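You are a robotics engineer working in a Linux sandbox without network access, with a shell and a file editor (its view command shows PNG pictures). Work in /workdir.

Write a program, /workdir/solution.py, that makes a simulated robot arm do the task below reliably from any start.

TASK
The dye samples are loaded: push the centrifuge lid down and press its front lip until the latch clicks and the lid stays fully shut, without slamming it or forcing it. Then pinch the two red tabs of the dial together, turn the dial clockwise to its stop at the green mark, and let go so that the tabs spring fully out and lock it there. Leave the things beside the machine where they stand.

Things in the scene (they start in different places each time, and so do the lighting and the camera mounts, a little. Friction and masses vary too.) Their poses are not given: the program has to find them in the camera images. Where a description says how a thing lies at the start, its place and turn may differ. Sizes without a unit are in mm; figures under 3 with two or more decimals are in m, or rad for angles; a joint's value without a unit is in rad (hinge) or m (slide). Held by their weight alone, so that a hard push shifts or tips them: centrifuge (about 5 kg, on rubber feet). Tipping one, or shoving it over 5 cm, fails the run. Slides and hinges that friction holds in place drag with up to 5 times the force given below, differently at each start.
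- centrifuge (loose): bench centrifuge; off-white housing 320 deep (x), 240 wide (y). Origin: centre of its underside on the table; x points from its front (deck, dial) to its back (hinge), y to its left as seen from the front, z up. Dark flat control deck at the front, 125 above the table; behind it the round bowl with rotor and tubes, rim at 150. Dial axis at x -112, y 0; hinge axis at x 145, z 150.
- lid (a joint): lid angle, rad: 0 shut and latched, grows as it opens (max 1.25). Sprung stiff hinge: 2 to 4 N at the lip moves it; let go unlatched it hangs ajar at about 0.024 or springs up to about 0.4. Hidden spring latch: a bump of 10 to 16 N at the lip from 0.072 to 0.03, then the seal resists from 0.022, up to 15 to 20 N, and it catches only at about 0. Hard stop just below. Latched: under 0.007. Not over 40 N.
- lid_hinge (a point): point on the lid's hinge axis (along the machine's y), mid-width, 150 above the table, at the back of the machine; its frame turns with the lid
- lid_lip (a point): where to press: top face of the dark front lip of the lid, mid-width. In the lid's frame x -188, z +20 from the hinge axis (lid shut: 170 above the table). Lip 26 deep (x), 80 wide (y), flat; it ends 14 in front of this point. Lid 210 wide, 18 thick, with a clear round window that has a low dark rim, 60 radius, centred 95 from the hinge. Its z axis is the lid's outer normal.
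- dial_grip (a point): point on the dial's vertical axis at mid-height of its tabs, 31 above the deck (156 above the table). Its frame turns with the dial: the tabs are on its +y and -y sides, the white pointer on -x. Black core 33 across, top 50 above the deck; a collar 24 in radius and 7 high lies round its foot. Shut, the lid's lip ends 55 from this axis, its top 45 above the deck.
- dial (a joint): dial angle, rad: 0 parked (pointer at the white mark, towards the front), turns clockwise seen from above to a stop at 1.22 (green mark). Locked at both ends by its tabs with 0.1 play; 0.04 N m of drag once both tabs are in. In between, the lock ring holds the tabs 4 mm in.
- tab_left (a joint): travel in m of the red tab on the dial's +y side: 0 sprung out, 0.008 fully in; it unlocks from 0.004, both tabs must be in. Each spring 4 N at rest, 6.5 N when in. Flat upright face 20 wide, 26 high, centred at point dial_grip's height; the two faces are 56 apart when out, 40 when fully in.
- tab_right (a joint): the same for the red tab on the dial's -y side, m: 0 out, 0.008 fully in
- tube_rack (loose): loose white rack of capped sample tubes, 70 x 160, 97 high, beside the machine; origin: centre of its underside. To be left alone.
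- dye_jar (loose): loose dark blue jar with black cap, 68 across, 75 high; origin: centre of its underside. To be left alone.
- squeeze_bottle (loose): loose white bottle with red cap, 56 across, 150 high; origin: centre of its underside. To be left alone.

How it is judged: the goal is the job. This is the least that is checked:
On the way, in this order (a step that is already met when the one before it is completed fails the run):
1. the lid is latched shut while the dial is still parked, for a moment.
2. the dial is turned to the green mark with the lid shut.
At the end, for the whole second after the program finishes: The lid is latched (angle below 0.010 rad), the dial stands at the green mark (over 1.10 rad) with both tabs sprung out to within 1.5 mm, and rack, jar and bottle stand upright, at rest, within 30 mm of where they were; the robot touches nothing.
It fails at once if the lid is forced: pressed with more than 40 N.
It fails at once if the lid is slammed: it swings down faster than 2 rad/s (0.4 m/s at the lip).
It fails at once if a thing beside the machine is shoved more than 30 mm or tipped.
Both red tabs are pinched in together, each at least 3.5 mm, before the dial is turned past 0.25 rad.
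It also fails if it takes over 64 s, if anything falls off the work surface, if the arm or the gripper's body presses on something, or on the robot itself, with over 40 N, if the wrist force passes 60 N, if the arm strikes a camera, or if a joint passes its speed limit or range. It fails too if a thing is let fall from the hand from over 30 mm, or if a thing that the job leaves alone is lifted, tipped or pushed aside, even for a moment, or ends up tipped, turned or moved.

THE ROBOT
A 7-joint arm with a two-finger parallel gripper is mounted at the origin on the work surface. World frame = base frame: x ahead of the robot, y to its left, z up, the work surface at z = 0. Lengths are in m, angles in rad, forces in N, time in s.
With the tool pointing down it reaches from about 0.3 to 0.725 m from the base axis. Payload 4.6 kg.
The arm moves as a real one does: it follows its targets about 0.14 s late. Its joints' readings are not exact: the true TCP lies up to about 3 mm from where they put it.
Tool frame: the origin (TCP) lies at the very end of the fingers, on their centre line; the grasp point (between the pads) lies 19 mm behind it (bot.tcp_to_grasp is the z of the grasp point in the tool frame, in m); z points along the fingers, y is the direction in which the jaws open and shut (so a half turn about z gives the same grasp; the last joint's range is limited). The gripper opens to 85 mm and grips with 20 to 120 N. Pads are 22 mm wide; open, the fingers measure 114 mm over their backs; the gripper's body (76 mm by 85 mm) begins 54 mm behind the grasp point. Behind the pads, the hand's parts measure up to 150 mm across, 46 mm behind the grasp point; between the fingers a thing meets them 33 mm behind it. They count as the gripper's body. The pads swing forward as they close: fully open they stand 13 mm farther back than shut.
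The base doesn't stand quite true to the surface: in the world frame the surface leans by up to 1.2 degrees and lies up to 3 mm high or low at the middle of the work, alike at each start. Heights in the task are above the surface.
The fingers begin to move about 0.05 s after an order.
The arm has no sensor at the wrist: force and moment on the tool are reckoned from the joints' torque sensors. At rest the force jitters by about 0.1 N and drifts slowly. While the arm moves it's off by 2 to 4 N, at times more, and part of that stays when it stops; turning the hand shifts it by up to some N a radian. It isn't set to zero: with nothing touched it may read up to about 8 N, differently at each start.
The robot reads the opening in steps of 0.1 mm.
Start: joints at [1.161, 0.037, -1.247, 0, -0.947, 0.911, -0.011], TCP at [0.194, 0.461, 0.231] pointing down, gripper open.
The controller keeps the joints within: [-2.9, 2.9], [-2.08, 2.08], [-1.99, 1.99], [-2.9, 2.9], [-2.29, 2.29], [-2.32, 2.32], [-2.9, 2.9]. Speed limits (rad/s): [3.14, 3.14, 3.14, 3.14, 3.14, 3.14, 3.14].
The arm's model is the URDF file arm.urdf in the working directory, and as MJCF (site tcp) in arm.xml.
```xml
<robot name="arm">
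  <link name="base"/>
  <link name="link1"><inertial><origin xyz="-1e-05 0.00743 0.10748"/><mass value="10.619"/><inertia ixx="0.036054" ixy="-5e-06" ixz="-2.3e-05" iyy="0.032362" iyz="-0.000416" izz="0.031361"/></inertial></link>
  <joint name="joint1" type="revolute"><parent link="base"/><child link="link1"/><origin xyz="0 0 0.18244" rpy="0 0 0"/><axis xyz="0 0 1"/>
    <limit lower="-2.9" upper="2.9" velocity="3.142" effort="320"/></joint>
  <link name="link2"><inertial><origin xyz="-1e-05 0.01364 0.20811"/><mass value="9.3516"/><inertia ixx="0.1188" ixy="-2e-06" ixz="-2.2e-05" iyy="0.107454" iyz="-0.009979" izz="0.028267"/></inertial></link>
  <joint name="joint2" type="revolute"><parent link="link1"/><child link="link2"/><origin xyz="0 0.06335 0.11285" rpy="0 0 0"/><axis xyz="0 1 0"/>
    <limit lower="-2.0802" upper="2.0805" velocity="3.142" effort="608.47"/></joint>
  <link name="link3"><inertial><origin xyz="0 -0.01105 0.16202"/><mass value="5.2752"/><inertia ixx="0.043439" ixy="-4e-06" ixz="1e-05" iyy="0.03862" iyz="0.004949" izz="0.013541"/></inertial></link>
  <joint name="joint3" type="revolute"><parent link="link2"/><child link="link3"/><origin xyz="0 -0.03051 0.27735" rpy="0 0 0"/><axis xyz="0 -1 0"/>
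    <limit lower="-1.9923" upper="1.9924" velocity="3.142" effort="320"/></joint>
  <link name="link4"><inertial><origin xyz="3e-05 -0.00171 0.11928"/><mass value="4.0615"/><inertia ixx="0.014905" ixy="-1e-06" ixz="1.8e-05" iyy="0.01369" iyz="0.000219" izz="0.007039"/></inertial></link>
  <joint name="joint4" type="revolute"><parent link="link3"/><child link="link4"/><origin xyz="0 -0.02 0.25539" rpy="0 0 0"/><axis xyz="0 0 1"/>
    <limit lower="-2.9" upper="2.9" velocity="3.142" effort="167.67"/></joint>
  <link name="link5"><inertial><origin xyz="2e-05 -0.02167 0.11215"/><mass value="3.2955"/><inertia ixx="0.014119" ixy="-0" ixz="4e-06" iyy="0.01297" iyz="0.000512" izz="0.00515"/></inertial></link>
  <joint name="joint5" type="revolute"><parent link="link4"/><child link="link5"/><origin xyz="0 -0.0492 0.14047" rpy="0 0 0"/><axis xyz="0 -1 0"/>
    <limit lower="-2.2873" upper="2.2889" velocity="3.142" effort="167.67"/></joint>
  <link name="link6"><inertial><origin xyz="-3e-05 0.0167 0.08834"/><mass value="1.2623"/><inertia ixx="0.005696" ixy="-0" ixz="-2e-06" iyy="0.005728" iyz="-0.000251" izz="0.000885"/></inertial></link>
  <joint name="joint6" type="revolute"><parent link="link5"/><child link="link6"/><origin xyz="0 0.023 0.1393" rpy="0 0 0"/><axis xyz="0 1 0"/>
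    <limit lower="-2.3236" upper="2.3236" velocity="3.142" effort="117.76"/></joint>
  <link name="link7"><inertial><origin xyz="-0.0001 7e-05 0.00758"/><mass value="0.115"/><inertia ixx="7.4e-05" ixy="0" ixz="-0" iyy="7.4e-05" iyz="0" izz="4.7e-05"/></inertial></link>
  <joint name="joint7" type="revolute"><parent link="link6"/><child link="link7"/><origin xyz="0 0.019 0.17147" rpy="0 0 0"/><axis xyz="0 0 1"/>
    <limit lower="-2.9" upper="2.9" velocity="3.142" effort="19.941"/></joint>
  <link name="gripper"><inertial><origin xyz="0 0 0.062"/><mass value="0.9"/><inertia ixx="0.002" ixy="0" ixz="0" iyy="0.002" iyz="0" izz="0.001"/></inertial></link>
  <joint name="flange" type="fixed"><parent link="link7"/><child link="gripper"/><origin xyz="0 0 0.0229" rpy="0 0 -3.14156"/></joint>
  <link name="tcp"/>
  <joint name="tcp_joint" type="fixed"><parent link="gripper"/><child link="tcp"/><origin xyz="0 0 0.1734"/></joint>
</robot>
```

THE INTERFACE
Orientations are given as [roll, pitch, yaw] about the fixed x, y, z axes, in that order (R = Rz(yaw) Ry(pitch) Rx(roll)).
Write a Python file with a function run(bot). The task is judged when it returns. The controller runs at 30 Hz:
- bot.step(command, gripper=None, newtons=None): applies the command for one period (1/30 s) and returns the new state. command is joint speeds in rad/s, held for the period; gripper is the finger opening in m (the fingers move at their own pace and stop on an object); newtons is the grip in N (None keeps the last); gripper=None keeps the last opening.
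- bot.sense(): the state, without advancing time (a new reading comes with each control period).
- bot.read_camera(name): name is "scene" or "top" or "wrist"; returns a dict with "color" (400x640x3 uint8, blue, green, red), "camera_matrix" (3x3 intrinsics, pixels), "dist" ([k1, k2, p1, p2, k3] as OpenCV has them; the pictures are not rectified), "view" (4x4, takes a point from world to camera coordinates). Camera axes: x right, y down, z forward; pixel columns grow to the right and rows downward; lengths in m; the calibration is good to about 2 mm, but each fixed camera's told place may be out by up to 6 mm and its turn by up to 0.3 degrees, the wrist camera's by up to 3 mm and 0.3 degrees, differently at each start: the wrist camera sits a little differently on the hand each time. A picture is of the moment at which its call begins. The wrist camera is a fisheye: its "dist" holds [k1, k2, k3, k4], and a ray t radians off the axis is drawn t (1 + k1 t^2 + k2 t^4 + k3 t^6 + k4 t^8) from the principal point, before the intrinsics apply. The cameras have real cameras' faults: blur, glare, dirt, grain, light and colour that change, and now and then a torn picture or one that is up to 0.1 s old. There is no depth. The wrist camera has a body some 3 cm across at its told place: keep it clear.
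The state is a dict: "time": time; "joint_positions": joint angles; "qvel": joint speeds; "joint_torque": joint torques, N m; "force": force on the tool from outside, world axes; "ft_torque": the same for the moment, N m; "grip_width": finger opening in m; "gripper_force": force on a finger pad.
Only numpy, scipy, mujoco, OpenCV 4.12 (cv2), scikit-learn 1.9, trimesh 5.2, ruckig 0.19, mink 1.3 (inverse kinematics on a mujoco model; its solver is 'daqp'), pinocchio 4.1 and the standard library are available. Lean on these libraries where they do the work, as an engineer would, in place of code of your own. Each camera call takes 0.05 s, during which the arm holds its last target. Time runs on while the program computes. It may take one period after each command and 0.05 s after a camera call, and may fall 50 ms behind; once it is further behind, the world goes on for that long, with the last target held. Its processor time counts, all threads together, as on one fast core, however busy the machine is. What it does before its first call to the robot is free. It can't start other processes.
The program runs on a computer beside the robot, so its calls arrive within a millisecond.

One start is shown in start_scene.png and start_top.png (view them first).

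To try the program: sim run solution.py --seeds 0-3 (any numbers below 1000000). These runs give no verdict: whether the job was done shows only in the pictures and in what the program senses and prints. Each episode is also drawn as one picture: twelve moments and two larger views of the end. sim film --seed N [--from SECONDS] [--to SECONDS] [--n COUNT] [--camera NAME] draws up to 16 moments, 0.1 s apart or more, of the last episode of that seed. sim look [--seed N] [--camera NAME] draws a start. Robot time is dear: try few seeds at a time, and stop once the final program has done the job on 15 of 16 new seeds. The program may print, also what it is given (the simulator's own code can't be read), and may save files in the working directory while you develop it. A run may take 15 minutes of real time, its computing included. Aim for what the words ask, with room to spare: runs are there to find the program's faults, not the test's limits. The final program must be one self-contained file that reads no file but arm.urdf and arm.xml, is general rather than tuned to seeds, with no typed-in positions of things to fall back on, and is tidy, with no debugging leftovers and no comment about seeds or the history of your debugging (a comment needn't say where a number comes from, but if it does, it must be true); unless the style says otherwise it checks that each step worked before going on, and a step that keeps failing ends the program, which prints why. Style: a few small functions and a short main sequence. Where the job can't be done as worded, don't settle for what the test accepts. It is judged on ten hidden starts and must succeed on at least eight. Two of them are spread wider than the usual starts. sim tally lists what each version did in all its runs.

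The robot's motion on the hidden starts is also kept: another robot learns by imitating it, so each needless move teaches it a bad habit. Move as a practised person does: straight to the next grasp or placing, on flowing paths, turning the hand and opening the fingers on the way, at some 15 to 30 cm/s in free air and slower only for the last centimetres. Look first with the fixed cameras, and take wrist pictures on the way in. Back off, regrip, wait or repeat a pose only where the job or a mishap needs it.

View /workdir/start_scene.png

View /workdir/start_top.png

```bash
cd /workdir; ls -la; cat arm.xml; sim --help; nproc
```

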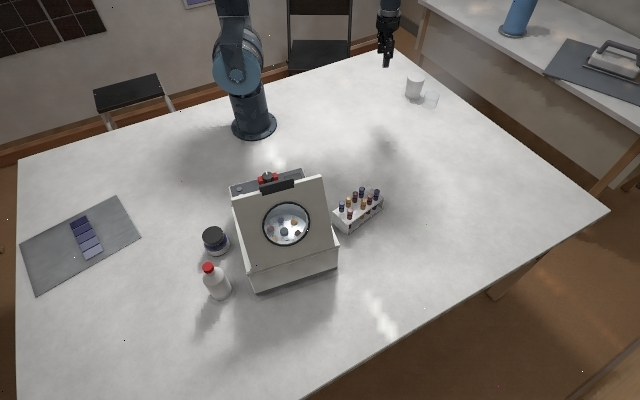

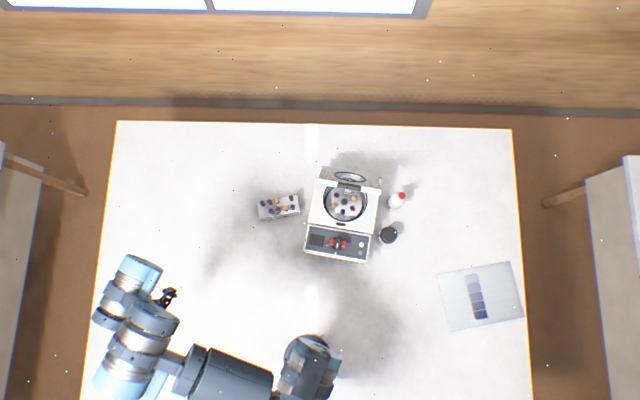

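```text
total 548
drwxr-xr-x  3 agent agent   4096 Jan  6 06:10 .
drwxr-xr-x 23 root  root    4096 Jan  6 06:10 ..
-rw-r--r--  1 agent agent   3485 Jan  1  1970 arm.urdf
-rw-r--r--  1 agent agent   2422 Jan  1  1970 arm.xml
drwxr-xr-x  2 agent agent   4096 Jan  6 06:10 pics
-rw-r--r--  1 agent agent 294073 Jan  1  1970 start_scene.png
-rw-r--r--  1 agent agent 243458 Jan  1  1970 start_top.png
<mujoco model="arm">
  <compiler angle="radian" eulerseq="XYZ"/>
  <worldbody>
    <body name="link1" pos="0 0 0.18244" euler="0 0 0">
      <joint name="joint1" axis="0 0 1" range="-2.9 2.9" armature="2.44"/>
      <inertial pos="-1e-05 0.00743 0.10748" mass="10.619" fullinertia="0.036054 0.032362 0.031361 -5e-06 -2.3e-05 -0.000416"/>
      <body name="link2" pos="0 0.06335 0.11285" euler="0 0 0">
        <joint name="joint2" axis="0 1 0" range="-2.0802 2.0805" armature="5.05"/>
        <inertial pos="-1e-05 0.01364 0.20811" mass="9.3516" fullinertia="0.1188 0.107454 0.028267 -2e-06 -2.2e-05 -0.009979"/>
        <body name="link3" pos="0 -0.03051 0.27735" euler="0 0 0">
          <joint name="joint3" axis="0 -1 0" range="-1.9923 1.9924" armature="2.29"/>
          <inertial pos="0 -0.01105 0.16202" mass="5.2752" fullinertia="0.043439 0.03862 0.013541 -4e-06 1e-05 0.004949"/>
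          <body name="link4" pos="0 -0.02 0.25539" euler="0 0 0">
            <joint name="joint4" axis="0 0 1" range="-2.9 2.9" armature="4.25"/>
            <inertial pos="3e-05 -0.00171 0.11928" mass="4.0615" fullinertia="0.014905 0.01369 0.007039 -1e-06 1.8e-05 0.000219"/>
            <body name="link5" pos="0 -0.0492 0.14047" euler="0 0 0">
              <joint name="joint5" axis="0 -1 0" range="-2.2873 2.2889" armature="2.46"/>
              <inertial pos="2e-05 -0.02167 0.11215" mass="3.2955" fullinertia="0.014119 0.01297 0.00515 -0 4e-06 0.000512"/>
              <body name="link6" pos="0 0.023 0.1393" euler="0 0 0">
                <joint name="joint6" axis="0 1 0" range="-2.3236 2.3236" armature="0.734"/>
                <inertial pos="-3e-05 0.0167 0.08834" mass="1.2623" fullinertia="0.005696 0.005728 0.000885 -0 -2e-06 -0.000251"/>
                <body name="link7" pos="0 0.019 0.17147" euler="0 0 0">
                  <joint name="joint7" axis="0 0 1" range="-2.9 2.9" armature="0.155"/>
                  <inertial pos="-0.0001 7e-05 0.00758" mass="0.115" fullinertia="7.4e-05 7.4e-05 4.7e-05 0 -0 0"/>
                  <body name="gripper" pos="0 0 0.0229" euler="0 0 -3.14156">
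                    <inertial pos="0 0 0.062" mass="0.9" diaginertia="0.002 0.002 0.001"/>
                    <site name="tcp" pos="0 0 0.1734"/>
                  </body>
                </body>
              </body>
            </body>
          </body>
        </body>
      </body>
    </body>
  </worldbody>
</mujoco>usage: sim [-h] {run,look,film,tally} ...

positional arguments:
  {run,look,film,tally}

options:
  -h, --help            show this help message and exit
4
```

```bash
cd /workdir; for c in run look film tally; do sim $c --help; done; ls pics; python -V; python -c "import matplotlib" 
```

```bash
cd /workdir; for s in 0 1 2 3 4 5; do sim look --seed $s; done; sim look --seed 0 --camera wrist; ls -la pics
```

```text
usage: sim run [-h] [--seeds SEEDS] [--film] program

positional arguments:
  program

options:
  -h, --help     show this help message and exit
  --seeds SEEDS
  --film
usage: sim look [-h] [--seed SEED] [--camera CAMERA]

options:
  -h, --help       show this help message and exit
  --seed SEED
  --camera CAMERA
usage: sim film [-h] [--seed SEED] [--from START] [--to STOP] [--n N]
                [--camera CAMERA]

options:
  -h, --help       show this help message and exit
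  --seed SEED
  --from START
  --to STOP
  --n N
  --camera CAMERA
usage: sim tally [-h] [program]

positional arguments:
  program

options:
  -h, --help  show this help message and exit
Python 3.13.15
Traceback (most recent call last):
  File "<string>", line 1, in <module>
    import matplotlib
ModuleNotFoundError: No module named 'matplotlib'
```

```text
picture: /workdir/pics/look_1.png
picture: /workdir/pics/look_2.png
picture: /workdir/pics/look_3.png
picture: /workdir/pics/look_4.png
picture: /workdir/pics/look_5.png
picture: /workdir/pics/look_6.png
picture: /workdir/pics/look_7.png
total 2348
drwxr-xr-x 2 agent agent   4096 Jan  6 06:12 .
drwxr-xr-x 3 agent agent   4096 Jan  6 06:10 ..
-rw-r--r-- 1 agent agent 458681 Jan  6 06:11 look_1.png
-rw-r--r-- 1 agent agent 269527 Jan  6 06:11 look_2.png
-rw-r--r-- 1 agent agent 266938 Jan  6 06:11 look_3.png
-rw-r--r-- 1 agent agent 269928 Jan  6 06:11 look_4.png
-rw-r--r-- 1 agent agent 265682 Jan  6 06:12 look_5.png
-rw-r--r-- 1 agent agent 465499 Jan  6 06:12 look_6.png
-rw-r--r-- 1 agent agent 389276 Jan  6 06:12 look_7.png
```

View /workdir/pics/look_1.png

View /workdir/pics/look_2.png

View /workdir/pics/look_7.png

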